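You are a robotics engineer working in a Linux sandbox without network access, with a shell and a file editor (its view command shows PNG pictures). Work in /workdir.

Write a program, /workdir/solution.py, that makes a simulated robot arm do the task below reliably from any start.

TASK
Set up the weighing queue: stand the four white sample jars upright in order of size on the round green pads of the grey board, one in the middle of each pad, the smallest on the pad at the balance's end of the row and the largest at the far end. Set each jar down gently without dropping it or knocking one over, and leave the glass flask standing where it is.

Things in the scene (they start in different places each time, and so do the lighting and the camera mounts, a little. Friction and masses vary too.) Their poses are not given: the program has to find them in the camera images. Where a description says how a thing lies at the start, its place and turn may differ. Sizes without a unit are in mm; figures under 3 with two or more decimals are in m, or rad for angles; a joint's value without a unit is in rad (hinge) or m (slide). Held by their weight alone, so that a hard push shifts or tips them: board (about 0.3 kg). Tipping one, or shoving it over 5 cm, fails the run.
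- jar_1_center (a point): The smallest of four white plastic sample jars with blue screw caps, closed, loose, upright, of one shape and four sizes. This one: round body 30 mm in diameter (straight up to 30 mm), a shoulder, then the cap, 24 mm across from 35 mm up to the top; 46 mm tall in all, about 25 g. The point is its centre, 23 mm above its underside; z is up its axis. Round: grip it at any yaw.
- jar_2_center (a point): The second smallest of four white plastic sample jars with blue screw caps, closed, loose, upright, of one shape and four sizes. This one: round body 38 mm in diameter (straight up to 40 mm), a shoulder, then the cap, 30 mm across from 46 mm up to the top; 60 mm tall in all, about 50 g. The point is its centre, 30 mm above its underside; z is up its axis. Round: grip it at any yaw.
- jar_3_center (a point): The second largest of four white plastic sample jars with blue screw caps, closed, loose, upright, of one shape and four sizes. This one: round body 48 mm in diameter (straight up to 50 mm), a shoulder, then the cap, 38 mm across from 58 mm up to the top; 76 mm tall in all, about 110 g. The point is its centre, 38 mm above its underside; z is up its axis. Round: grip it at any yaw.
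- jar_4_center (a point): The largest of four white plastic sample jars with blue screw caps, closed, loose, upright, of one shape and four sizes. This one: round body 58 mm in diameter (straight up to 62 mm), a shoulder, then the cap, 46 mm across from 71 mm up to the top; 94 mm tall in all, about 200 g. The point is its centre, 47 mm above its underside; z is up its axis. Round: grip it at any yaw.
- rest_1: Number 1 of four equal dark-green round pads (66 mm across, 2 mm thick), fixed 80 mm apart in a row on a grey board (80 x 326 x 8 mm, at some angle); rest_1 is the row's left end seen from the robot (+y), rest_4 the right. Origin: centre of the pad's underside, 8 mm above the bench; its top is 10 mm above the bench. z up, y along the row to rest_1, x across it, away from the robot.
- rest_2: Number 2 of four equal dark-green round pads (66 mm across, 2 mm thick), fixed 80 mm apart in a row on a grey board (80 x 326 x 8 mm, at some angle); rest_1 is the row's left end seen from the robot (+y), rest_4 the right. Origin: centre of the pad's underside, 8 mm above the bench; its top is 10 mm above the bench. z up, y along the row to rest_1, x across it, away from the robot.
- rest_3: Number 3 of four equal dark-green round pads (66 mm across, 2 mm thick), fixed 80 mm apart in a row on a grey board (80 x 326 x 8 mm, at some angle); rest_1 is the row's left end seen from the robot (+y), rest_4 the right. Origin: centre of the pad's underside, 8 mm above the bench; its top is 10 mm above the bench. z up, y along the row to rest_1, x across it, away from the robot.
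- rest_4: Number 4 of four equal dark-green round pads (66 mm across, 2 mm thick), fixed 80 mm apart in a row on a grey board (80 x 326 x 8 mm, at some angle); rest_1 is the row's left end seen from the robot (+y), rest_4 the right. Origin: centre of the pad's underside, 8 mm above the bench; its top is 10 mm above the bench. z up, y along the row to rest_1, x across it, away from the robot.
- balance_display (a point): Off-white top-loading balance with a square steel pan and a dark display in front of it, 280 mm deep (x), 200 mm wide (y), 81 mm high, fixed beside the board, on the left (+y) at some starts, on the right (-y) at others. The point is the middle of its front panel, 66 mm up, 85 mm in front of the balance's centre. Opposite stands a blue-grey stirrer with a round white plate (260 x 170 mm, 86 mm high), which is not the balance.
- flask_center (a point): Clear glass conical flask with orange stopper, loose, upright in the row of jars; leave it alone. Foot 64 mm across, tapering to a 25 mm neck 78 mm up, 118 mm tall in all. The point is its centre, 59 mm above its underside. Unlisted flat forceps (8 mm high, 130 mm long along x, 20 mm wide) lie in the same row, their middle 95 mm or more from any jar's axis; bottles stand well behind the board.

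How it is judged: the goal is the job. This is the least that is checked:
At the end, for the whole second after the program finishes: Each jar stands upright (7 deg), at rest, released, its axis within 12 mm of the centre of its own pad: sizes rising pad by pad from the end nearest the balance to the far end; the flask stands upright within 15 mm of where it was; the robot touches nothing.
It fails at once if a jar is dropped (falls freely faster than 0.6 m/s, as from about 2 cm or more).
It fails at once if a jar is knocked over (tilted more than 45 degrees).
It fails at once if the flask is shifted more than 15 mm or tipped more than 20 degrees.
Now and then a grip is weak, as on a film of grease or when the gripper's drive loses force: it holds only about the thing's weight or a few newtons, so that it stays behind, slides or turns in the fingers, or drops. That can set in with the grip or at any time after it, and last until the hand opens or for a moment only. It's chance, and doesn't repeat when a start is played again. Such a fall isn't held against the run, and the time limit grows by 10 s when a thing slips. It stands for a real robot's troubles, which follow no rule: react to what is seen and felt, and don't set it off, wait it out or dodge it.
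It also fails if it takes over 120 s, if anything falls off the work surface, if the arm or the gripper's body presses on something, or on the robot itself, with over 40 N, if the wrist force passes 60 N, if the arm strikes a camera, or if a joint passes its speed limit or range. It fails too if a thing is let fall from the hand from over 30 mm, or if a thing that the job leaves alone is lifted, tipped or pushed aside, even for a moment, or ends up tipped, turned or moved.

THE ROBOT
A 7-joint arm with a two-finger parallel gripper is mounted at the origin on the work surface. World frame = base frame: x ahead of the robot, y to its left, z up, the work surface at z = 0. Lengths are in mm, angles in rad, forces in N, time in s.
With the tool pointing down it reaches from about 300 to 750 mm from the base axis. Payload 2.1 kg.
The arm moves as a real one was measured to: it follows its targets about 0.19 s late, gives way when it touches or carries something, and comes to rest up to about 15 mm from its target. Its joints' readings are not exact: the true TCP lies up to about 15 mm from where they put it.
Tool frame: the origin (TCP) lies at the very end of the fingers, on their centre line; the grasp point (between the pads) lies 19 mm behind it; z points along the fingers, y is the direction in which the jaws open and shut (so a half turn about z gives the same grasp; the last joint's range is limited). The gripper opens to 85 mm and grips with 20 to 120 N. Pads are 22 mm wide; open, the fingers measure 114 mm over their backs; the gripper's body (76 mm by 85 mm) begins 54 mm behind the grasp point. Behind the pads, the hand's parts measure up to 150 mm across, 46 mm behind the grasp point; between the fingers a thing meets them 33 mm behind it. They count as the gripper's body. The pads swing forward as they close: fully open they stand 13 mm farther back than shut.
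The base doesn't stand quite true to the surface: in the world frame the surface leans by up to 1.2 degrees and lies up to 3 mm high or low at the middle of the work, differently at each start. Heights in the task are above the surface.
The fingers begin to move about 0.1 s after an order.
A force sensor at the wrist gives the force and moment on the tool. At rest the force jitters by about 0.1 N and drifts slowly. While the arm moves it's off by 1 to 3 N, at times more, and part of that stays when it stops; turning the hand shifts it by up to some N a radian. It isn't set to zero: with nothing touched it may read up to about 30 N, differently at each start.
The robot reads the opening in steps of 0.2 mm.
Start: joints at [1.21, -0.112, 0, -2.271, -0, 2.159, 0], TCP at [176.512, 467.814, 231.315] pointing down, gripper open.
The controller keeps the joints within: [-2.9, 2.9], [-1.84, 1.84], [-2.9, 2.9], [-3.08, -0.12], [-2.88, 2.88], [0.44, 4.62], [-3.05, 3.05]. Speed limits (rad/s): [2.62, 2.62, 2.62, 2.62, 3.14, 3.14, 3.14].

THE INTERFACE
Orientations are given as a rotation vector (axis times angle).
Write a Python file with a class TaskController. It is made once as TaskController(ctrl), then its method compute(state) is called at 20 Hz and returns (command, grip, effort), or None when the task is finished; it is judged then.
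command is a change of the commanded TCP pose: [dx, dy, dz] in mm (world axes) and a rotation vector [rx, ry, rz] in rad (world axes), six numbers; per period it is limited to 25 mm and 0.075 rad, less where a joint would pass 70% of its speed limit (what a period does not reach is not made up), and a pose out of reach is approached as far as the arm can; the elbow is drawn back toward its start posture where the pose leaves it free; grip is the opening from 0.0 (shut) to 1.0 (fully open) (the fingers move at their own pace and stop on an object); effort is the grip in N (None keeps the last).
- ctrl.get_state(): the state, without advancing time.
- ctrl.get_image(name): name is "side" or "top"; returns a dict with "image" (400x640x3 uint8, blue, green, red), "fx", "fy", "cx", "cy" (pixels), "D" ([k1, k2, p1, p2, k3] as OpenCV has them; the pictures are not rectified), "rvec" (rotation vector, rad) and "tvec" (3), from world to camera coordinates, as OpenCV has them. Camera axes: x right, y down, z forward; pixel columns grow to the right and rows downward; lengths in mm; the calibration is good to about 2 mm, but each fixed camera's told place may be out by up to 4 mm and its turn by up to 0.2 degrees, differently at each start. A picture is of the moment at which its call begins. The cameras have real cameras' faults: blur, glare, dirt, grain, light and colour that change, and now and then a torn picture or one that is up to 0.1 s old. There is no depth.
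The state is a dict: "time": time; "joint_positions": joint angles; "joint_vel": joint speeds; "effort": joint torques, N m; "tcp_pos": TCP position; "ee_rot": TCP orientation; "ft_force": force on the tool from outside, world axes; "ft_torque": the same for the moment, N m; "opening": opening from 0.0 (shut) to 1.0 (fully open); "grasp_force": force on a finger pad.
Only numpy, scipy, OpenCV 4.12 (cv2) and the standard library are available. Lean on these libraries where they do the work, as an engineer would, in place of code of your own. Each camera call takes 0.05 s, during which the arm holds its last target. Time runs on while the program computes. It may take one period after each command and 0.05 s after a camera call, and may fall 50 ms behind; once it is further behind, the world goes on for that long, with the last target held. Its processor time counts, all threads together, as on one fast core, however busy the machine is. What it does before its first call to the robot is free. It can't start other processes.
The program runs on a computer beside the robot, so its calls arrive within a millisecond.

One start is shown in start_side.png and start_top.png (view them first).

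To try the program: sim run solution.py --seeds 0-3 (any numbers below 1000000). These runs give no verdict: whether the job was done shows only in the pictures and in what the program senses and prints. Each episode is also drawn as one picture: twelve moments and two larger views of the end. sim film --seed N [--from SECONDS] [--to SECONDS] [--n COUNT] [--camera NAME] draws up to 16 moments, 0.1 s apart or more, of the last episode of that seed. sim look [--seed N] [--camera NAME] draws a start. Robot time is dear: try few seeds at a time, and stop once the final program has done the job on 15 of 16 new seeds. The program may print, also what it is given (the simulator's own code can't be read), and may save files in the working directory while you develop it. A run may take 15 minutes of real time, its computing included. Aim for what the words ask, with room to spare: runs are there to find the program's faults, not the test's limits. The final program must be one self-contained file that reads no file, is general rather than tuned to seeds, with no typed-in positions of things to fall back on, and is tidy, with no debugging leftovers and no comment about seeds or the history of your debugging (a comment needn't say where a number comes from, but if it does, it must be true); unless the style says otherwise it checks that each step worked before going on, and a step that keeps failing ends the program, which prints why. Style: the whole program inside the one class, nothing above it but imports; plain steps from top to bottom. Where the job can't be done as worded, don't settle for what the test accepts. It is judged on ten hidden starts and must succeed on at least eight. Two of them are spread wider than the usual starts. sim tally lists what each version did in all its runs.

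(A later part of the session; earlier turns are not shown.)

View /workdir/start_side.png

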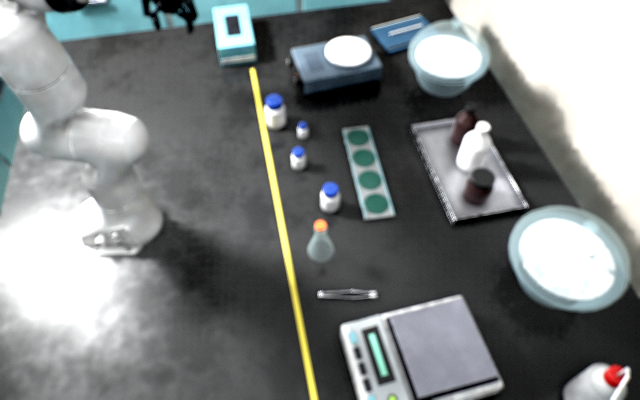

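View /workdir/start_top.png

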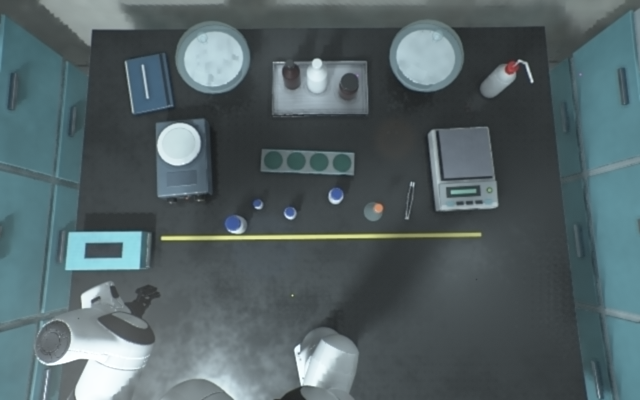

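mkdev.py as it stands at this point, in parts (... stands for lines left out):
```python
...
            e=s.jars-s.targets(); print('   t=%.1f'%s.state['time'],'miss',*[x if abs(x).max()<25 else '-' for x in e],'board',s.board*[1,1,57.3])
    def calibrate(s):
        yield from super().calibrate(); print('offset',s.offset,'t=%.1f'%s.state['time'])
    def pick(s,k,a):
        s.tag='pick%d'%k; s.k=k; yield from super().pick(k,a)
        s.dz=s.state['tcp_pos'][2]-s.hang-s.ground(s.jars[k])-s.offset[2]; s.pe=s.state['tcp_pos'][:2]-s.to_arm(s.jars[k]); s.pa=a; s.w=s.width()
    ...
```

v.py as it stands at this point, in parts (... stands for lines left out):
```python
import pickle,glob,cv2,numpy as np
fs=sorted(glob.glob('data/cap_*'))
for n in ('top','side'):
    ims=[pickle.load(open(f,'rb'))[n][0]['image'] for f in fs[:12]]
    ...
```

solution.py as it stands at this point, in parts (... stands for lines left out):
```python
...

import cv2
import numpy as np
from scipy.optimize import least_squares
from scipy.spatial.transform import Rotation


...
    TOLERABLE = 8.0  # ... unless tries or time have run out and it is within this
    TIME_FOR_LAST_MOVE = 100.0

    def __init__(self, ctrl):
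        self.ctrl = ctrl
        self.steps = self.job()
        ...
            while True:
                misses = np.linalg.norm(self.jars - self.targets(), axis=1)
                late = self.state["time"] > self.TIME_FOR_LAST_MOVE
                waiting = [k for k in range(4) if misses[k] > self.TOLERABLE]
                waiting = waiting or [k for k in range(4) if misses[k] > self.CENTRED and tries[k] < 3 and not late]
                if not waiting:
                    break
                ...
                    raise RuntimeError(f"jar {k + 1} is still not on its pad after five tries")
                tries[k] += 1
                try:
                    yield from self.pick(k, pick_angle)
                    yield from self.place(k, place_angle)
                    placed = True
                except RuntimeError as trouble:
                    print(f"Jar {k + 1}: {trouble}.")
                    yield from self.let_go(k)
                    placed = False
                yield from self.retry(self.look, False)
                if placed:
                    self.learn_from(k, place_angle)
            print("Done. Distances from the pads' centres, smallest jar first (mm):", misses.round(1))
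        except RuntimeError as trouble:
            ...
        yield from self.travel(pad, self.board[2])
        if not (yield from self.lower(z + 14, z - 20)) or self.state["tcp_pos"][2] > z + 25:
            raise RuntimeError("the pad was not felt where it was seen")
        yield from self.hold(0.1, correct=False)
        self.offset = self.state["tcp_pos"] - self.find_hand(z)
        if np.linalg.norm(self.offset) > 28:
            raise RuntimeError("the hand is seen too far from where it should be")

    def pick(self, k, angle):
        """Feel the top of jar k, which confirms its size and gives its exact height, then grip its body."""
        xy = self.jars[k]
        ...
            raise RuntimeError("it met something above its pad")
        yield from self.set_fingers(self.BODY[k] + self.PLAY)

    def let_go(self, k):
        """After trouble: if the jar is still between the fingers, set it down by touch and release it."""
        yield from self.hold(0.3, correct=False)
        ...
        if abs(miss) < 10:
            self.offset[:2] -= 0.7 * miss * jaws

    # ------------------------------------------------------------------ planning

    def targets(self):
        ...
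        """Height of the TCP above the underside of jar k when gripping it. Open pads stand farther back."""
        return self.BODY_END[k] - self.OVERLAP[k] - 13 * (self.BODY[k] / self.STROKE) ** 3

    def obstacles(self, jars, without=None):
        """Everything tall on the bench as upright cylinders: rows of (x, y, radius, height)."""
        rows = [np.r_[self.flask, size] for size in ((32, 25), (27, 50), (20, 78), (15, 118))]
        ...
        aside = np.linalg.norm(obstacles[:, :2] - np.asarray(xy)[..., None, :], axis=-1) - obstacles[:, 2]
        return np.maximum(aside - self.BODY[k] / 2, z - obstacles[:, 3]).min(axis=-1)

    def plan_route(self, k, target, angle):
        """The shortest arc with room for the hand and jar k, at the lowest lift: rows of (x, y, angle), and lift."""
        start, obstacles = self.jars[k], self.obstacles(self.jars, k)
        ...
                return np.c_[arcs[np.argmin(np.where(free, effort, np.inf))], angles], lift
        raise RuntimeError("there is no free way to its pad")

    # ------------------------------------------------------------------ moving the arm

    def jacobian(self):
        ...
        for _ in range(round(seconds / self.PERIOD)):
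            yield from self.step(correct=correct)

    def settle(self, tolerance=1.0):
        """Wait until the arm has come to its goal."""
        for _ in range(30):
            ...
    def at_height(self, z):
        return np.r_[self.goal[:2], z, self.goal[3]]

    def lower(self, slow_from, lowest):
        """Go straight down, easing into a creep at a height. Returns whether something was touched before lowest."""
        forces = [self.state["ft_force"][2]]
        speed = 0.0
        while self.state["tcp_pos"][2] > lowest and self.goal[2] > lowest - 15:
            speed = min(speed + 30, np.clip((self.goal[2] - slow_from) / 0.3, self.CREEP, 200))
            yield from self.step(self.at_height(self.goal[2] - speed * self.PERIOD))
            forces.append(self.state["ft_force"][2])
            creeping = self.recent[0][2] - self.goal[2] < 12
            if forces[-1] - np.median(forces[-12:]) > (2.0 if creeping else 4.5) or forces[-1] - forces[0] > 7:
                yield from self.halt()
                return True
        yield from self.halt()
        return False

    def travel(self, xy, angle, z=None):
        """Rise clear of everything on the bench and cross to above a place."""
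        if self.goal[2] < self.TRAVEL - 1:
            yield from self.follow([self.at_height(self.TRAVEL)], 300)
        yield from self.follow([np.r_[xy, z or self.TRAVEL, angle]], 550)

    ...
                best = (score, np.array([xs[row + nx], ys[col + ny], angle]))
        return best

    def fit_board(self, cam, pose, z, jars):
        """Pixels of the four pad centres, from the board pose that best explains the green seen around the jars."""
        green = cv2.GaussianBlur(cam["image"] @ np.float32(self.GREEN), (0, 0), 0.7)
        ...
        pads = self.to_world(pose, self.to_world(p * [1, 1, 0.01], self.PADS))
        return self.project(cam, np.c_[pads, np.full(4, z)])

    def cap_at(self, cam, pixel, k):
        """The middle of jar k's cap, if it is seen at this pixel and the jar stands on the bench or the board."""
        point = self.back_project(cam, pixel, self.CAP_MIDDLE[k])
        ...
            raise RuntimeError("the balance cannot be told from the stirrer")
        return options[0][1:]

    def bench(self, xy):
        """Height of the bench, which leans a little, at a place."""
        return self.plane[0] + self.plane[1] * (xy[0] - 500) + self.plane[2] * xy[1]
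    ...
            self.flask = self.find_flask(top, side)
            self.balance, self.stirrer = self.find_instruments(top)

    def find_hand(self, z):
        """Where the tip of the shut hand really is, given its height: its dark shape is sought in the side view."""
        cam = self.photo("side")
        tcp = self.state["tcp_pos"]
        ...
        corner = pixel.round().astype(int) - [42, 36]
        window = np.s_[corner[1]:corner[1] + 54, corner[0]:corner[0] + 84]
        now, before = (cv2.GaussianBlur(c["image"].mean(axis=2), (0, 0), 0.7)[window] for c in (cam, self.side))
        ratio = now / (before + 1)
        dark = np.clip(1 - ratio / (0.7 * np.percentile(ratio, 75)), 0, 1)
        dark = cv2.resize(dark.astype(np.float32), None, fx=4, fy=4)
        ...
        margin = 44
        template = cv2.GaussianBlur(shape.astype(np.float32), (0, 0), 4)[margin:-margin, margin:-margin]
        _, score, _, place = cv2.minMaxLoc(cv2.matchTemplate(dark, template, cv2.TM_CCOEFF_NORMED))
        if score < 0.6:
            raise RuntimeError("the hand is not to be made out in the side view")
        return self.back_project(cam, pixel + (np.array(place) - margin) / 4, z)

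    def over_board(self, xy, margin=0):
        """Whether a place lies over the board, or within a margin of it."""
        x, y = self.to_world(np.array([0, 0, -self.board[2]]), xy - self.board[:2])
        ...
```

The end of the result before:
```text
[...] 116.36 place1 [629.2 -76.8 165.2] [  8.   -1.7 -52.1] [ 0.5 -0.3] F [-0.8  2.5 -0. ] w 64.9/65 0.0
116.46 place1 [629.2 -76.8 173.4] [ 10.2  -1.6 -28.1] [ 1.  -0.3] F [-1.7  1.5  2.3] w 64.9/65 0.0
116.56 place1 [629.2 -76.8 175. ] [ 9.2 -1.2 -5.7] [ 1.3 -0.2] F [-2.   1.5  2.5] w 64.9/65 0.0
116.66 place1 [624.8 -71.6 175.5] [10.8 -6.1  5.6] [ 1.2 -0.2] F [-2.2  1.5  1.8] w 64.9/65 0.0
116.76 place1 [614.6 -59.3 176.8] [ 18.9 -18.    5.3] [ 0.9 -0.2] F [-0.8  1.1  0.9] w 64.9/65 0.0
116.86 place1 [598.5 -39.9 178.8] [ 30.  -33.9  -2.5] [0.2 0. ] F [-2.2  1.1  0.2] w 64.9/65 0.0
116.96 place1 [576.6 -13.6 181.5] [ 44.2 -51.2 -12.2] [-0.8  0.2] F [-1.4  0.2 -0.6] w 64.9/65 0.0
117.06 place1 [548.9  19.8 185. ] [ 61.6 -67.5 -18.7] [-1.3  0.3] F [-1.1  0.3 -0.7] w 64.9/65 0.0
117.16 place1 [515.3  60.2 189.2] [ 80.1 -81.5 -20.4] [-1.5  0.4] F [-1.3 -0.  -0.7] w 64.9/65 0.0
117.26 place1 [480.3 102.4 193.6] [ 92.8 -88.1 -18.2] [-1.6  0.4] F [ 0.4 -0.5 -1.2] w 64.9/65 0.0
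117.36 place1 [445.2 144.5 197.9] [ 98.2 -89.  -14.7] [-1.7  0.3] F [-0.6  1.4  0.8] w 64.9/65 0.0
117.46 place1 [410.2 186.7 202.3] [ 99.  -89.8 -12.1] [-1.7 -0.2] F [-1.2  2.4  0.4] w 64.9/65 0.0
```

```bash
cd /workdir; cat > an.py <<'E'
import pickle,sys,glob,numpy as np,cv2,importlib
import solution
np.set_printoptions(precision=1,suppress=True,linewidth=200)
T=[]
for f in sys.argv[1:]:
    log,ph=pickle.load(open(f,'rb'));print(f)
    t=solution.TaskController(None);q=[p for p in ph];row=[]
    looks=[(q[i],q[i+1]) for i in range(len(q)-1) if q[i][0]=='top']
    # weak grips
    prev=None
    for i,(st,g,grip,tag) in enumerate(log):
        if tag.startswith('place') and grip==0 and st['grasp_force']<35 and prev!=tag+str(int(st['time']//8)): prev=tag+str(int(st['time']//8));print('  weak',tag,'%.1f'%st['time'],st['grasp_force'])
    rel=[(log[i][0],log[i][3],log[i][1]) for i in range(1,len(log)) if log[i][3].startswith('place') and log[i-1][2]==0 and log[i][2]>0]
    for n,(a,b) in enumerate(looks):
        cams={'top':dict(a[2],image=a[2]['image'].astype('f4')),'side':dict(b[2],image=b[2]['image'].astype('f4'))}
        t.photo=lambda n:cams[n];t.survey(n==0)
        r=[x for x in rel if x[0]['time']<a[1]['time']]
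        if r:
            st,tag,g=r[-1];k=int(tag[-1]);print('  ',tag,'jar',t.jars[k],'reading-jar',st['tcp_pos'][:2]-t.jars[k],'q3 %.2f'%st['joint_positions'][2],'board',t.board*[1,1,57.3])
        if n in (0,2,len(looks)-1):
          for nm,c in cams.items():
            u=t.project(c,np.r_[t.board[:2],20]);o=np.round(u).astype(int)-([60,25] if nm=='top' else [35,65]);sz=(120,50) if nm=='top' else (70,120)
            I=cv2.resize(c['image'][o[1]:o[1]+sz[1],o[0]:o[0]+sz[0]].astype('u1'),None,fx=5,fy=5,interpolation=cv2.INTER_CUBIC)
            for p in t.to_world(t.board,t.PADS):
                z=t.ground(p);cv2.polylines(I,[(((t.outline(c,p,33,z,z)+(t.top_shift if nm=='top' else 0))-o+.5)*5).astype('i4')],True,(0,0,255))
            row.append(I if nm=='side' else np.rot90(I))
    T.append(np.hstack(row))
cv2.imwrite('m.png',np.vstack(T))
E
python3 an.py data/run_*
```

View /workdir/m.png

```text
data/run_218494177.pkl
  weak place1 99.6 22.070982457442767
   place2 jar [616.3   8.1] reading-jar [ 6.7 -2.3] q3 -0.06 board [618.9 -40.3   3.1]
   place2 jar [614.7   0.2] reading-jar [7.  4.4] q3 -0.02 board [618.9 -40.8   3.1]
   place3 jar [607.9  83.4] reading-jar [ 9.5 -0.1] q3 0.05 board [618.8 -40.6   2.7]
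   place1 jar [627.  -77.4] reading-jar [6.5 0.4] q3 -0.02 board [619.5 -40.2   2.4]
   place0 jar [ 627.5 -158.6] reading-jar [5.5 0.4] q3 0.01 board [618.1 -40.5   1.9]
   place1 jar [611.8 -79.9] reading-jar [7.9 4.1] q3 -0.02 board [618.6 -39.9   2.1]
   place1 jar [623.  -79.2] reading-jar [6.5 2.5] q3 -0.03 board [618.3 -40.3   2.1]
data/run_218494318.pkl
  weak place1 49.6 19.135914937360212
   place2 jar [648.4  11.2] reading-jar [ 5.9 -3.5] q3 -0.03 board [638.1 -31.1 -17.3]
   place3 jar [671.4  87.5] reading-jar [10.2 -3.5] q3 0.03 board [639.4 -31.1 -18.3]
   place3 jar [671.3  87.5] reading-jar [10.2 -3.5] q3 0.03 board [639.5 -30.9 -18.3]
   place1 jar [633.3 -67.7] reading-jar [ 8.4 -6.2] q3 0.01 board [639.8 -31.4 -18.3]
   place0 jar [ 604.8 -144.2] reading-jar [ 8.7 -4.9] q3 -0.02 board [638.3 -31.9 -18.2]
   place2 jar [652.4   6.4] reading-jar [ 7.3 -0.6] q3 -0.02 board [638.2 -32.3 -18.3]
data/run_218494332.pkl
   place2 jar [635.8  12.8] reading-jar [ 4.2 -4.3] q3 0.03 board [629.3 -25.5 -14.2]
   place3 jar [660.8  92.6] reading-jar [ 4.5 -4.9] q3 -0.03 board [629.7 -25.4 -14.8]
   place1 jar [621.8 -64.9] reading-jar [ 3.5 -5.9] q3 0.03 board [630.5 -25.9 -14.9]
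   place0 jar [ 601.6 -140.2] reading-jar [ 2.6 -8.2] q3 -0.01 board [629.5 -25.6 -15.1]
```

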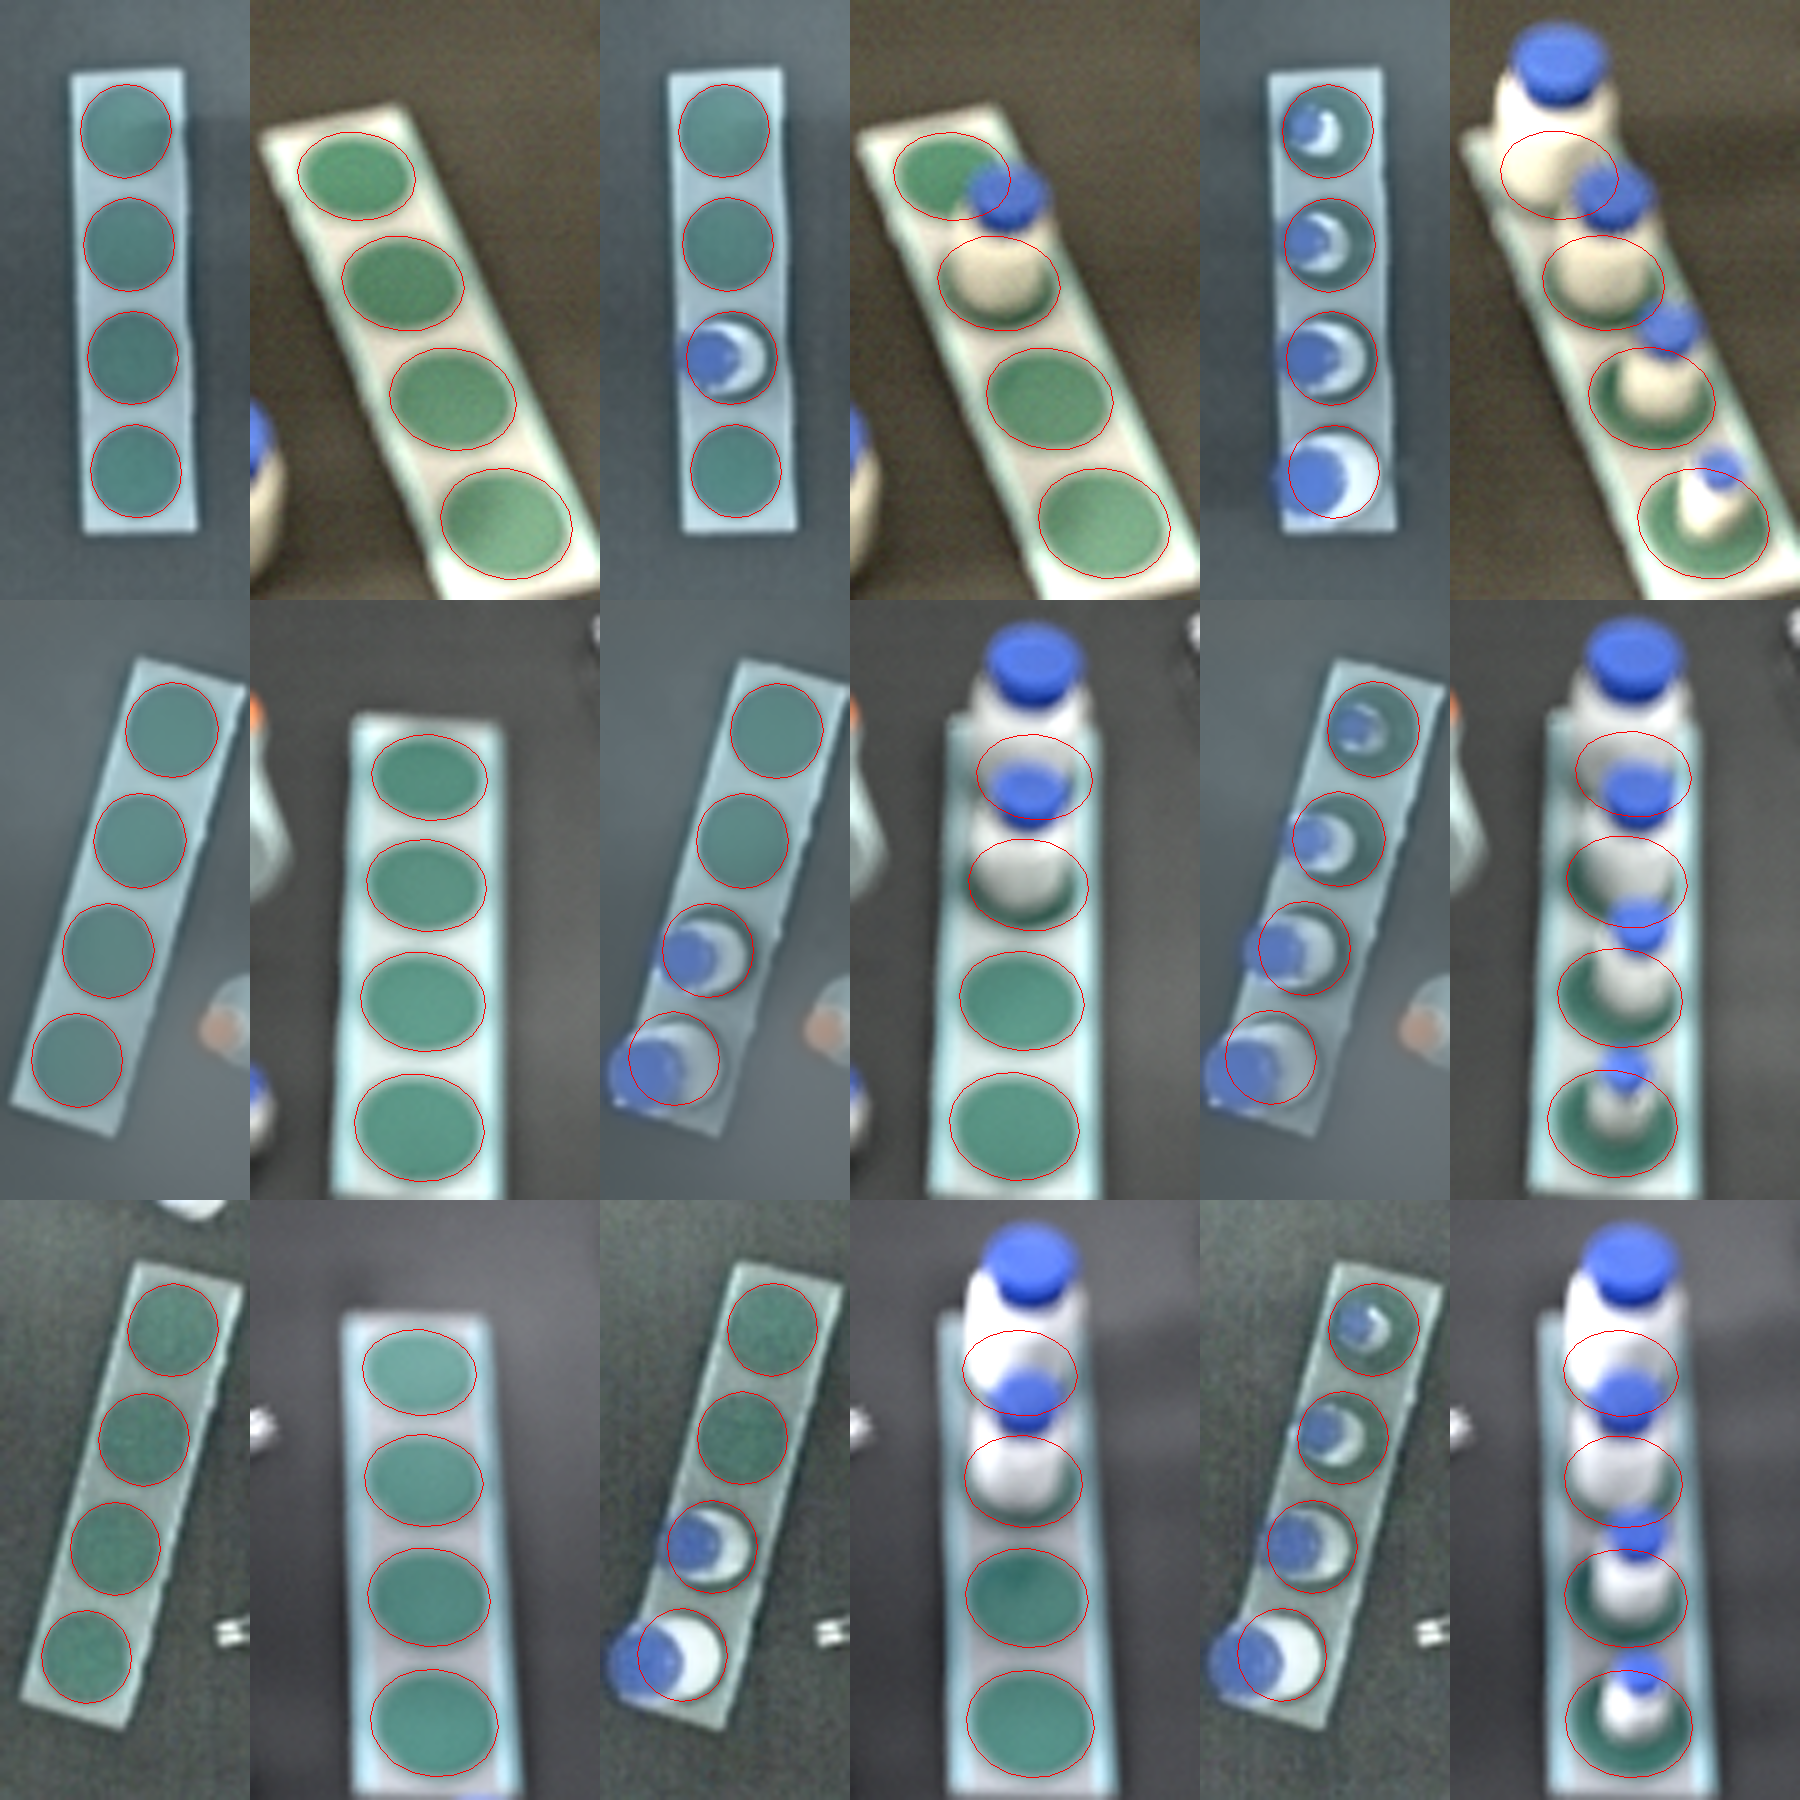

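```bash
cd /workdir; python3 - <<'E'
s=open('solution.py').read()
def between(a,b,new):
    global s
    i=s.index(a);j=s.index(b,i);s=s[:i]+new+s[j:]
def rep(a,b):
    global s
    assert s.count(a)==1,a
    s=s.replace(a,b)
rep('from scipy.spatial','from scipy.sparse import coo_matrix\nfrom scipy.sparse.csgraph import dijkstra\nfrom scipy.spatial')
between('    CENTRED =','    def __init__','''    CENTRED = 5.0  # a jar farther than this from its pad's centre is set again,
    TOLERABLE = 10.0  # or farther than this once tries or time are running out
    TIME_FOR_LAST_MOVE = 98.0

''')
rep('''                waiting = [k for k in range(4) if misses[k] > self.TOLERABLE]
''','''                waiting = [k for k in range(4) if misses[k] > self.TOLERABLE]
''')
rep('''                    yield from self.pick(k, pick_angle)
                    yield from self.place(k, place_angle)
                    placed = True
''','''                    yield from self.feel_jar(k, pick_angle)
                    route, lift = self.plan_route(k, pick_angle, place_angle)
                    yield from self.pick_up(k, lift)
                    yield from self.carry(k, route, lift)
                    released_at = yield from self.set_down(k)
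''')
rep('''                    placed = False
''','''                    released_at = None
''')
rep('''                if placed:
                    self.learn_from(k, place_angle)''','''                if released_at is not None:
                    self.learn_from(k, released_at, place_angle)''')
between('    def pick(self','    # ------------------------------------------------------------------ planning','''    def feel_jar(self, k, angle):
        """Touch the top of jar k: that confirms its size, gives its exact height and shows the hand's error there."""
        xy = self.jars[k]
        expected = self.ground(xy) + self.offset[2] + self.HEIGHT[k]
        self.grip = 0.0
        yield from self.travel(self.to_arm(xy), angle)
        if not (yield from self.lower(expected + 6, expected - 26)):
            raise RuntimeError("its cap was not felt")
        top = self.state["tcp_pos"][2]
        felt = np.argmin(abs(self.HEIGHT - self.HEIGHT[k] - (top - expected)))
        if felt != k and abs(top - expected) > 10:
            self.felt.append((xy, felt))
            raise RuntimeError(f"the jar there feels like jar {felt + 1}")

        # The jar's axis and underside, in the arm's own readings.
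        self.foot = np.r_[self.to_arm(xy), top - self.HEIGHT[k]]
        hand = self.find_hand(self.ground(xy) + self.HEIGHT[k])
        if hand is not None:
            correction = xy + (self.state["tcp_pos"] - hand)[:2] - self.foot[:2]
            if np.linalg.norm(correction) < 10:
                self.foot[:2] += 0.6 * correction
        yield from self.follow([np.r_[self.foot[:2], top + 5, angle]], 60)

    def pick_up(self, k, lift):
        """Grip the body of jar k and lift it. If the grip goes weak on the way up, put it back and grip again."""
        z = self.foot[2] + self.grip_height(k)
        for _ in range(3):
            yield from self.set_fingers(self.BODY[k] + self.PLAY)
            if (yield from self.lower(z + 2, z + 2)) and self.state["tcp_pos"][2] > z + 5:
                raise RuntimeError("the fingers met something on the way down")
            yield from self.set_fingers(0)
            if abs(self.width() - self.BODY[k] + 1.5) > 3.5:
                raise RuntimeError(f"the fingers closed to {self.width():.0f} mm, not on its body")
            self.gripped_width = self.width()
            self.hold_offset = self.state["tcp_pos"] - self.foot
            height = self.state["tcp_pos"][2] + lift - self.PAD_TOP * self.over_board(self.jars[k])
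            if (yield from self.follow([self.at_height(height)], 80, lambda: self.weak() or self.lost(k))):
                return
            yield from self.hold(0.2, correct=False)
            if self.lost(k):
                raise RuntimeError("it slipped out of the grip")
            print(f"Jar {k + 1}: the grip is weak; gripping again.")
            yield from self.lower(z + 10, z - 4)
        raise RuntimeError("the grip stays weak")

    def carry(self, k, route, lift):
        """Carry the gripped jar k along a route to above its pad."""
        # The jaws centre the jar between them; across them it sits wherever it stood.
        across = [np.array([-np.sin(angle), np.cos(angle)]) for angle in route[[0, -1], 2]]
        aside = (self.hold_offset[:2] @ across[0]) * across[1]
        end = np.r_[self.to_arm(route[-1, :2]) + aside, self.rest_height(k) - self.PAD_TOP + lift]
        share = np.linspace(0, 1, len(route))[:, None]
        path = np.c_[route[:, :2], np.zeros(len(route))]
        path += (1 - share) * (self.goal[:3] - path[0]) + share * (end - path[-1])
        if not (yield from self.follow(np.c_[path, route[:, 2]], self.CARRY_SPEED, lambda: self.lost(k))):
            raise RuntimeError("it slipped on the way")

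    def set_down(self, k):
        """Lower jar k until it is felt to stand, and release it. Returns the arm's reading at the release."""
        rest = self.rest_height(k)
        touched = yield from self.lower(rest + 7, rest - 5)
        if self.lost(k):
            raise RuntimeError("it slipped while being set down")
        if touched and self.state["tcp_pos"][2] > rest + self.OVERLAP[k] + 5:
            raise RuntimeError("it met something above its pad")
        released_at = self.state["tcp_pos"]
        yield from self.set_fingers(self.BODY[k] + self.PLAY)
        return released_at

    def let_go(self, k):
        """After trouble: if the jar is still between the fingers, set it down by touch and release it."""
        yield from self.hold(0.3, correct=False)
        if self.grip == 0 and self.width() > self.CAP[0] / 2:
            floor = self.bench(self.goal[:2]) + self.offset[2] + self.grip_height(k)
            yield from self.lower(floor + 45, floor - 6)
            yield from self.set_fingers(self.BODY[k] + self.PLAY)

    def weak(self):
        """Whether the fingers press much less than they were told to."""
        return self.state["grasp_force"] < 0.7 * self.EFFORT

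    def lost(self, k):
        """Whether the body of jar k has slid out of the fingers, which then close on its shoulder or farther."""
        return self.width() < min(self.gripped_width, self.BODY[k] - 2) - 1

    def learn_from(self, k, released_at, angle):
        """A gripped jar is centred between the jaws, so where it is seen afterwards shows the hand's error there."""
        jaws = np.array([np.cos(angle), np.sin(angle)])
        error = (released_at[:2] - self.to_arm(self.jars[k])) @ jaws
        if abs(error) < 12:
            self.offset[:2] += 0.5 * error * jaws

''')
rep('''    def obstacles(self''','''    def rest_height(self, k):
        """The arm's height reading at which the gripped jar k should meet its pad."""
        return self.ground(self.targets()[k]) + self.offset[2] + self.hold_offset[2]

    def obstacles(self''')
between('    def plan_route','    # ------------------------------------------------------------------ moving','''    def plan_route(self, k, pick_angle, place_angle):
        """A way with room for the hand and jar k, as low as can be: its rows of (x, y, jaw angle), and its lift."""
        start, target, obstacles = self.jars[k], self.targets()[k], self.obstacles(self.jars, k)
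        cells = np.stack(np.mgrid[250:750:10, -450:451:10], -1).astype(float)
        from_start, from_target = (np.linalg.norm(cells - end, axis=2) for end in (start, target))
        angles = pick_angle + (place_angle - pick_angle) * from_start / (from_start + from_target + 1e-6)
        reach = np.linalg.norm(cells, axis=2)
        in_reach = (reach > 320) & (reach < max(720, np.linalg.norm(target) + 15))
        first, last = from_start.argmin(), from_target.argmin()

        # A slipping jar should find level ground beneath it, so the forceps and the board are kept clear of.
        uneven = (self.gap_to_box(self.forceps, 130, 20, cells) < self.BODY[k] / 2 + 10) * 3.0
        uneven += (self.gap_to_box(self.board, 80, 326, cells) < self.BODY[k] / 2 + 5) * 1.5

        index = np.arange(reach.size).reshape(reach.shape)
        steps = [(1, 0), (0, 1), (1, 1), (1, -1), (2, 1), (2, -1), (1, 2), (1, -2)]
        tails = np.concatenate([index[:-2, 2:-2].ravel()] * len(steps))
        heads = np.concatenate([index[:-2, 2:-2].ravel() + i * reach.shape[1] + j for i, j in steps])
        lengths = np.linalg.norm(cells.reshape(-1, 2)[heads] - cells.reshape(-1, 2)[tails], axis=1)

        for lift in self.LIFTS:
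            room = np.minimum(self.clearance(cells, lift + self.grip_height(k), angles, self.BODY[k], obstacles),
                              self.jar_clearance(k, cells, lift, obstacles))
            enough = np.minimum(self.ROOM, np.minimum(room.flat[first] + 0.2 * from_start,
                                                      room.flat[last] + 0.2 * from_target) - 4)
            toll = (1 + uneven + np.clip(self.ROOM + 10 - room, 0, 30) / 5).ravel()
            free = ((room >= enough) & in_reach).ravel()
            usable = free[heads] & free[tails]
            weights = lengths * (toll[heads] + toll[tails]) / 2
            graph = coo_matrix((weights[usable], (heads[usable], tails[usable])), (reach.size, reach.size))
            cost, previous = dijkstra(graph, directed=False, indices=last, return_predecessors=True)
            if np.isfinite(cost[first]):
                way = [first]
                while way[-1] != last:
                    way.append(previous[way[-1]])
                between = np.c_[cells.reshape(-1, 2)[way[1:-1]], angles.flat[way[1:-1]]]
                return np.vstack([np.r_[start, pick_angle], between, np.r_[target, place_angle]]), lift
        raise RuntimeError("there is no free way to its pad")

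''')
between('    def settle','    def halt','')
between('    def lower','    def travel','''    def lower(self, slow_from, lowest):
        """Go straight down, easing into a creep at a height. Returns whether something was touched before lowest."""
        forces = [self.state["ft_force"][2]]
        speed, patience = 0.0, 24
        while self.state["tcp_pos"][2] > lowest and self.goal[2] > lowest - 15:
            speed = min(speed + 30, np.clip((self.goal[2] - slow_from) / 0.3, self.CREEP, 200))
            astray = np.linalg.norm(self.state["tcp_pos"][:2] - self.goal[:2]) > 2
            if astray and patience and self.goal[2] < slow_from + 4:
                speed, patience = 2.0, patience - 1
            yield from self.step(self.at_height(self.goal[2] - speed * self.PERIOD))
            forces.append(self.state["ft_force"][2])
            creeping = self.recent[0][2] - self.goal[2] < 12
            if forces[-1] - np.median(forces[-12:]) > (2.0 if creeping else 4.5) or forces[-1] - forces[0] > 7:
                yield from self.halt()
                return True
        yield from self.halt()
        return False

''')
rep('''        yield from self.hold(0.1, correct=False)
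        self.offset = self.state["tcp_pos"] - self.find_hand(z)
        if np.linalg.norm(self.offset) > 28:
            raise RuntimeError("the hand is seen too far from where it should be")
''','''        hand = self.find_hand(z)
        if hand is None or np.linalg.norm(self.state["tcp_pos"] - hand) > 28:
            raise RuntimeError("the hand is not to be made out in the side view")
        self.offset = self.state["tcp_pos"] - hand
''')
between('        """Where the tip of the shut','        ratio = now','''        """Where the tip of the shut hand really is, given its height, from its dark shape in the side view."""
        cam = self.photo("side")
        tcp = self.state["tcp_pos"]
        pixel = self.project(cam, tcp)
        corner = pixel.round() - [42, 36]
        now, before = (cv2.getRectSubPix(cv2.GaussianBlur(c["image"].mean(axis=2), (0, 0), 0.7), (85, 55),
                                         tuple(corner + [42, 27])) for c in (cam, self.side))
''')
rep('''        if score < 0.6:
            raise RuntimeError("the hand is not to be made out in the side view")
        return self.back_project(cam, pixel + (np.array(place) - margin) / 4, z)
''','''        return self.back_project(cam, pixel + (np.array(place) - margin) / 4, z) if score > 0.7 else None
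''')
between('    def fit_board','    def cap_at','''    def board_samples(self, cam, picture, pose, local):
        """Values of a picture at points given in the frame of a board at a pose."""
        z = self.bench(self.board) + self.PAD_TOP
        pixels = self.project(cam, np.c_[self.to_world(pose, local), np.full(len(local), z)])
        return map_coordinates(picture, pixels.T[::-1], order=1, mode="nearest")

    def unhidden(self, cam, jars):
        """A grid of points on and around the board, in its frame, without those that jars hide from a camera."""
        local = np.stack(np.mgrid[-51:52:3, -174:175:3], -1).reshape(-1, 2).astype(float)
        hidden = np.zeros(cam["image"].shape[:2], np.float32)
        for k, xy in enumerate(jars):
            shape = self.outline(cam, xy, self.BODY[k] / 2 + 6, self.bench(xy), self.ground(xy) + self.HEIGHT[k])
            cv2.fillConvexPoly(hidden, shape.round().astype(np.int32), 1)
        return local[self.board_samples(cam, hidden, self.board, local) == 0]

    def find_pads(self, cam, jars):
        """Pixels of the four pad centres, from the board pose that best explains the green in a picture."""
        green = cv2.GaussianBlur(cam["image"] @ np.float32(self.GREEN), (0, 0), 0.7)
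        local = self.unhidden(cam, jars)
        values = self.board_samples(cam, green, self.board, local)

        def misfit(p):
            x, y = self.to_world(np.array([0, 0, -p[2] / 100]), local - p[:2]).T
            board = (0.5 - 0.5 * np.tanh((abs(x) - 40) / 3)) * (0.5 - 0.5 * np.tanh((abs(y) - 163) / 3))
            model = np.c_[self.pad_pattern(x, y), board, np.ones(len(x))]
            return model @ np.linalg.lstsq(model, values, rcond=None)[0] - values

        p = least_squares(misfit, np.zeros(3), xtol=1e-3, max_nfev=20).x
        pads = self.to_world(self.board, self.to_world(p * [1, 1, 0.01], self.PADS))
        return self.project(cam, np.c_[pads, np.full(4, self.bench(self.board) + self.PAD_TOP)])

    def track_board(self, top, jars):
        """The board's pose now, from matching what is still visible of it against the first top picture."""
        first_top, first_pose = self.first_view
        now, before = (cv2.GaussianBlur(cam["image"].mean(axis=2), (0, 0), 0.8) for cam in (top, first_top))
        local = self.unhidden(top, jars)
        reference = self.board_samples(first_top, before, first_pose, local)

        def misfit(p):
            values = self.board_samples(top, now, self.board + p * [1, 1, 0.01], local)
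            return (values - values.mean()) / values.std() - (reference - reference.mean()) / reference.std()

        p = least_squares(misfit, np.zeros(3), loss="soft_l1", f_scale=0.2, xtol=1e-3, max_nfev=20).x
        return self.board + p * [1, 1, 0.01] if np.linalg.norm(p) > 2 else self.board

''')
rep('from scipy.optimize','from scipy.ndimage import map_coordinates\nfrom scipy.optimize')
between('    def bench(self','    def find_hand','''    def find_forceps(self, top):
        """Pose of the forceps: the thin bright thing that lies across the row of jars."""
        thin = cv2.morphologyEx(top["image"].min(axis=2), cv2.MORPH_TOPHAT, np.ones((1, 11)))
        right, left = sorted((self.balance[1], self.stirrer[1]))
        return self.search(top, thin, 4, lambda x, y: 1.0 * ((abs(x) < 65) & (abs(y) < 9)), (80, 50),
                           np.arange(-0.6, 0.61, 0.1), np.arange(250.0, self.board[0] + 30, 4),
                           np.arange(right + 80, left - 80, 4))[1]

    def survey(self, first):
        """Locate the jars and the board; the first time also the bench's lean and everything else."""
        top, side = self.photo("top"), self.photo("side")
        if first:
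            green = top["image"] @ np.float32(self.GREEN)
            score, self.board = self.search(top, green, self.PAD_TOP, self.pad_pattern, (120, 170),
                                            np.arange(-0.7, 0.71, 0.05),
                                            np.arange(300.0, 860, 4), np.arange(-400.0, 400, 4))
            if score < 0.4:
                raise RuntimeError("the row of green pads is not in sight")
        caps = self.match_caps((top, side))
        rough = np.array([(self.cap_at(side, b, k) if a is None else self.cap_at(top, a, k))[:2]
                          for k, (a, b) in enumerate(caps)])
        if first:
            pads = [self.find_pads(cam, rough) for cam in (top, side)]
        else:
            self.board = self.track_board(top, rough)
        heights = np.r_[self.CAP_MIDDLE + self.PAD_TOP * self.over_board(rough), [self.PAD_TOP] * 4]
        known = np.r_[self.board, self.plane, self.top_shift]

        def misfit(p):
            """Pixel errors for the jars' places and, the first time, the board, the plane and the top's shift."""
            board, plane, shift = np.split(p[8:] if first else known, [3, 6])
            xy = np.vstack([p[:8].reshape(4, 2), self.to_world(board, self.PADS)])
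            points = np.c_[xy, plane[0] + plane[1] * (xy[:, 0] - 500) + plane[2] * xy[:, 1] + heights]
            model = (self.project(top, points) + shift, self.project(side, points))
            errors = [(model[c][k] - caps[k][c]) / (0.3, 0.45)[c]
                      for k in range(4) for c in range(2) if caps[k][c] is not None]
            if first:
                errors += [(model[c][4:] - pads[c]).ravel() / 0.3 for c in range(2)]
                errors += [plane / [3, 0.008, 0.012], shift / 2]
            return np.concatenate(errors)

        start = np.r_[rough.ravel(), known if first else []]
        fit = least_squares(misfit, start, loss="soft_l1", x_scale="jac", ftol=1e-4, max_nfev=40).x
        self.jars = fit[:8].reshape(4, 2)
        self.side = side
        if first:
            self.board, self.plane, self.top_shift = np.split(fit[8:], [3, 6])
            self.first_view = (top, self.board)
            self.flask = self.find_flask(top, side)
            self.balance, self.stirrer = self.find_instruments(top)
            self.forceps = self.find_forceps(top)

''')
i=s.index('    def over_board')
s=s[:i]+'''    def gap_to_box(self, pose, depth, width, xy):
        """How far places lie outside a rectangle (negative inside)."""
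        local = self.to_world(np.array([0, 0, -pose[2]]), xy - pose[:2])
        return (abs(local) - [depth / 2, width / 2]).max(axis=-1)

    def over_board(self, xy):
        return self.gap_to_box(self.board, 80, 326, xy) < 0

    def bench(self, xy):
        """Height of the bench, which leans a little, at a place."""
        return self.plane[0] + self.plane[1] * (xy[0] - 500) + self.plane[2] * xy[1]

    def ground(self, xy):
        """Height of what a jar would stand on at a place."""
        return self.bench(xy) + self.PAD_TOP * self.over_board(xy)
'''
open('solution.py','w').write(s)

s=open('mkdev.py').read()
between("    def pick(s,k,a)","    def let_go",'''    def find_hand(s,z):
        s.hand=super().find_hand(z); s.handat=s.state['tcp_pos']; return s.hand
    def feel_jar(s,k,a):
        s.tag='pick%d'%k; yield from super().feel_jar(k,a); s.pa=a
        s.corr=None if s.hand is None else s.jars[k]+(s.handat-s.hand)[:2]-s.to_arm(s.jars[k])
        s.dz=s.foot[2]-s.ground(s.jars[k])-s.offset[2]
    def pick_up(s,k,l):
        s.lift=l; s.tag='lift%d'%k; yield from super().pick_up(k,l); s.tag='place%d'%k; s.fmin=99
    def lost(s,k):
        s.fmin=min(getattr(s,'fmin',99),s.state['grasp_force']); return super().lost(k)
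    def set_down(s,k):
        g=s.goal.copy(); r=yield from super().set_down(k)
        print(' jar',k+1,'ang %.1f %.1f w %.1f dz %.1f lift %d fmin %.0f'%(s.pa,g[3],s.gripped_width,s.dz,s.lift,s.fmin),'corr',s.corr,'hold',s.hold_offset,'placeerr',r-np.r_[g[:2],s.rest_height(k)])
        s.dump(); return r
''')
open('mkdev.py','w').write(s)
E
cat > tv.py <<'E'
import pickle,glob,cv2,numpy as np,time,sys
np.set_printoptions(precision=1,suppress=True,linewidth=220)
from solution import *
class C:
    def __init__(s,d): s.d=d;s.i=0
    def get_image(s,n): s.i+=1; return s.d[n][s.i%5]
T=[]
for f in sorted(glob.glob('data/cap_*')):
    d=pickle.load(open(f,'rb'));t=TaskController(C(d));t.survey(True);o=[]
    print(t.jars.ravel(),t.plane*[1,57,57]);c=t.first_view[0];I=cv2.resize(c['image'].astype('u1'),None,fx=2,fy=2)
    P=lambda xy:(t.project(c,np.c_[xy,np.zeros(len(xy))])*2).astype('i4')
    cv2.polylines(I,[P(t.to_world(t.forceps,[[-65,0],[65,0]]))],False,(255,0,255),2)
    w=[0,1,2,3];t0=time.process_time()
    while w:
        k,a,b=t.choose(w);r,l=t.plan_route(k,a,b);cv2.polylines(I,[P(r[:,:2])],False,[(0,0,255),(0,255,0),(255,255,0),(0,160,255)][k],1)
        o.append('j%d %.1f/%.1f lift %d len %d'%(k+1,a,b,l,np.linalg.norm(np.diff(r[:,:2],axis=0),axis=1).sum()));t.jars[k]=t.targets()[k];w.remove(k)
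    print('    ',' | '.join(o),'%.2f'%(time.process_time()-t0));T.append(I[240:560,340:940])
cv2.imwrite('m2.png',np.vstack([np.hstack(T[i:i+3]) for i in (0,3,6,9)]))
E
python3 tv.py; python3 an.py data/run_*
```

View /workdir/m2.png

```text
[ 480.6  109.6  408.  -362.9  505.2  173.7  498.7   -5.4] [ 1.5 -1.1 -0.7]
     j3 0.2/0.3 lift 28 len 219 | j4 0.3/0.3 lift 28 len 190 | j2 0.4/0.3 lift 28 len 593 | j1 -0.5/0.3 lift 28 len 144 0.88
[ 509.7 -124.7  444.6 -177.7  459.9  225.8  487.7  -15.2] [ 0.2 -0.5  0.5]
     j3 0.3/0.3 lift 28 len 354 | j4 -0.2/-0.2 lift 28 len 417 | j2 -0.2/-0.2 lift 28 len 298 | j1 -0.2/-0.2 lift 28 len 99 0.67
[ 392.4 -241.5  540.8   96.7  360.7 -321.6  421.   230. ] [-0.8 -0.2  0.8]
     j3 -0.1/-0.1 lift 28 len 642 | j4 -0.1/-0.1 lift 28 len 696 | j2 -0.1/-0.1 lift 28 len 111 | j1 -0.1/-0.1 lift 28 len 618 0.63
[ 436.7 -220.7  495.    15.4  392.4  358.6  479.4 -134.1] [ 0.6 -0.  -0.3]
     j3 0.1/0.1 lift 28 len 462 | j4 0.1/0.1 lift 28 len 454 | j2 -0.0/0.1 lift 28 len 195 | j1 0.1/0.1 lift 28 len 201 0.59
[ 478.6  -46.6  575.6  293.1  483.7  176.6  506.7 -119.7] [ 1.3 -0.4  0.1]
     j3 -0.2/-0.2 lift 28 len 279 | j4 -0.2/-0.2 lift 28 len 116 | j2 -0.3/-0.2 lift 28 len 293 | j1 -0.2/-0.2 lift 28 len 293 0.75
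[ 477.3 -149.7  472.4 -259.1  587.8 -245.6  520.6  345.3] [ 0.2 -0.1  0.4]
     j3 -0.2/-0.2 lift 28 len 354 | j4 -0.2/-0.2 lift 28 len 314 | j2 -0.2/-0.2 lift 28 len 383 | j1 -0.2/-0.2 lift 28 len 132 0.67
[ 537.9 -257.8  423.5  -84.3  392.6  274.9  453.6   -0.6] [ 2.2 -1.1 -0. ]
     j3 -0.7/-0.0 lift 28 len 367 | j4 -0.0/-0.0 lift 28 len 234 | j2 -0.0/-0.0 lift 28 len 217 | j1 -0.0/-0.0 lift 28 len 149 0.68
[463.   90.5 395.6 271.6 474.1 -31.2 525.8 142.7] [ 0.4 -0.3  0.3]
     j3 -0.1/-0.1 lift 28 len 166 | j4 -0.1/-0.1 lift 28 len 290 | j2 -0.1/-0.1 lift 28 len 304 | j1 -0.1/-0.1 lift 28 len 230 0.67
[ 531.2  251.5  377.9 -268.5  489.9  -23.9  541.9 -103.3] [ 0.8 -0.2 -0.2]
     j3 0.2/0.2 lift 28 len 152 | j4 0.2/0.2 lift 28 len 116 | j2 0.2/0.2 lift 28 len 788 | j1 0.2/0.2 lift 28 len 111 0.71
[ 551.9   18.7  428.9  -56.2  447.8 -188.1  386.9 -329.4] [ 1.8 -1.7 -0.1]
     j3 0.2/0.2 lift 28 len 237 | j4 0.3/0.2 lift 28 len 335 | j2 0.5/0.5 lift 28 len 230 | j1 -1.3/0.2 lift 28 len 133 0.82
[ 555.9  155.6  386.5  384.6  523.2  -99.2  492.1 -235.2] [ 2.9 -1.4  0.3]
     j3 -0.2/-0.2 lift 28 len 171 | j4 -0.2/-0.2 lift 28 len 453 | j2 -1.1/-0.2 lift 28 len 744 | j1 -0.2/-0.2 lift 28 len 371 0.81
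[440.5 177.1 515.7  39.9 513.  279.  389.5 302.4] [ 0.3 -0.1  0.1]
     j3 -0.2/-0.2 lift 28 len 351 | j4 -0.2/-0.2 lift 28 len 534 | j2 -0.2/-0.2 lift 28 len 130 | j1 -0.2/-0.2 lift 28 len 227 0.88
data/run_218494177.pkl
  weak place1 99.6 22.070982457442767
   place2 jar [616.1   7.8] reading-jar [ 6.9 -1.9] q3 -0.06 board [618.1 -40.8   2.9]
   place2 jar [614.5  -0.3] reading-jar [7.1 5. ] q3 -0.02 board [618.1 -40.8   2.9]
   place3 jar [608.1  82.7] reading-jar [9.3 0.7] q3 0.05 board [618.1 -40.8   2.9]
   place1 jar [626.9 -78.1] reading-jar [6.6 1.1] q3 -0.02 board [618.1 -40.8   2.9]
   place0 jar [ 627.9 -159.2] reading-jar [5. 1.] q3 0.01 board [618.1 -40.8   2.9]
   place1 jar [611.8 -80.3] reading-jar [7.9 4.5] q3 -0.02 board [618.1 -40.8   2.9]
   place1 jar [622.9 -79.8] reading-jar [6.6 3.1] q3 -0.03 board [618.1 -40.8   2.9]
data/run_218494318.pkl
  weak place1 49.6 19.135914937360212
   place2 jar [648.3  11.1] reading-jar [ 5.9 -3.5] q3 -0.03 board [636.  -30.6 -16.9]
   place3 jar [671.8  87. ] reading-jar [ 9.7 -3. ] q3 0.03 board [636.  -30.6 -16.9]
   place3 jar [671.8  87.1] reading-jar [ 9.7 -3. ] q3 0.03 board [636.  -30.6 -16.9]
   place1 jar [633.2 -67.5] reading-jar [ 8.5 -6.3] q3 0.01 board [636.  -30.6 -16.9]
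   place0 jar [ 605.1 -144.2] reading-jar [ 8.5 -4.9] q3 -0.02 board [636.  -30.6 -16.9]
   place2 jar [652.4   6.6] reading-jar [ 7.4 -0.7] q3 -0.02 board [636.  -30.6 -16.9]
data/run_218494332.pkl
   place2 jar [635.9  12.1] reading-jar [ 4.1 -3.5] q3 0.03 board [628.  -24.5 -14.1]
   place3 jar [661.2  91.4] reading-jar [ 4.1 -3.7] q3 -0.03 board [628.  -24.5 -14.1]
   place1 jar [622.1 -65.2] reading-jar [ 3.1 -5.7] q3 0.03 board [628.  -24.5 -14.1]
   place0 jar [ 601.5 -140.6] reading-jar [ 2.6 -7.8] q3 -0.01 board [628.  -24.5 -14.1]
```

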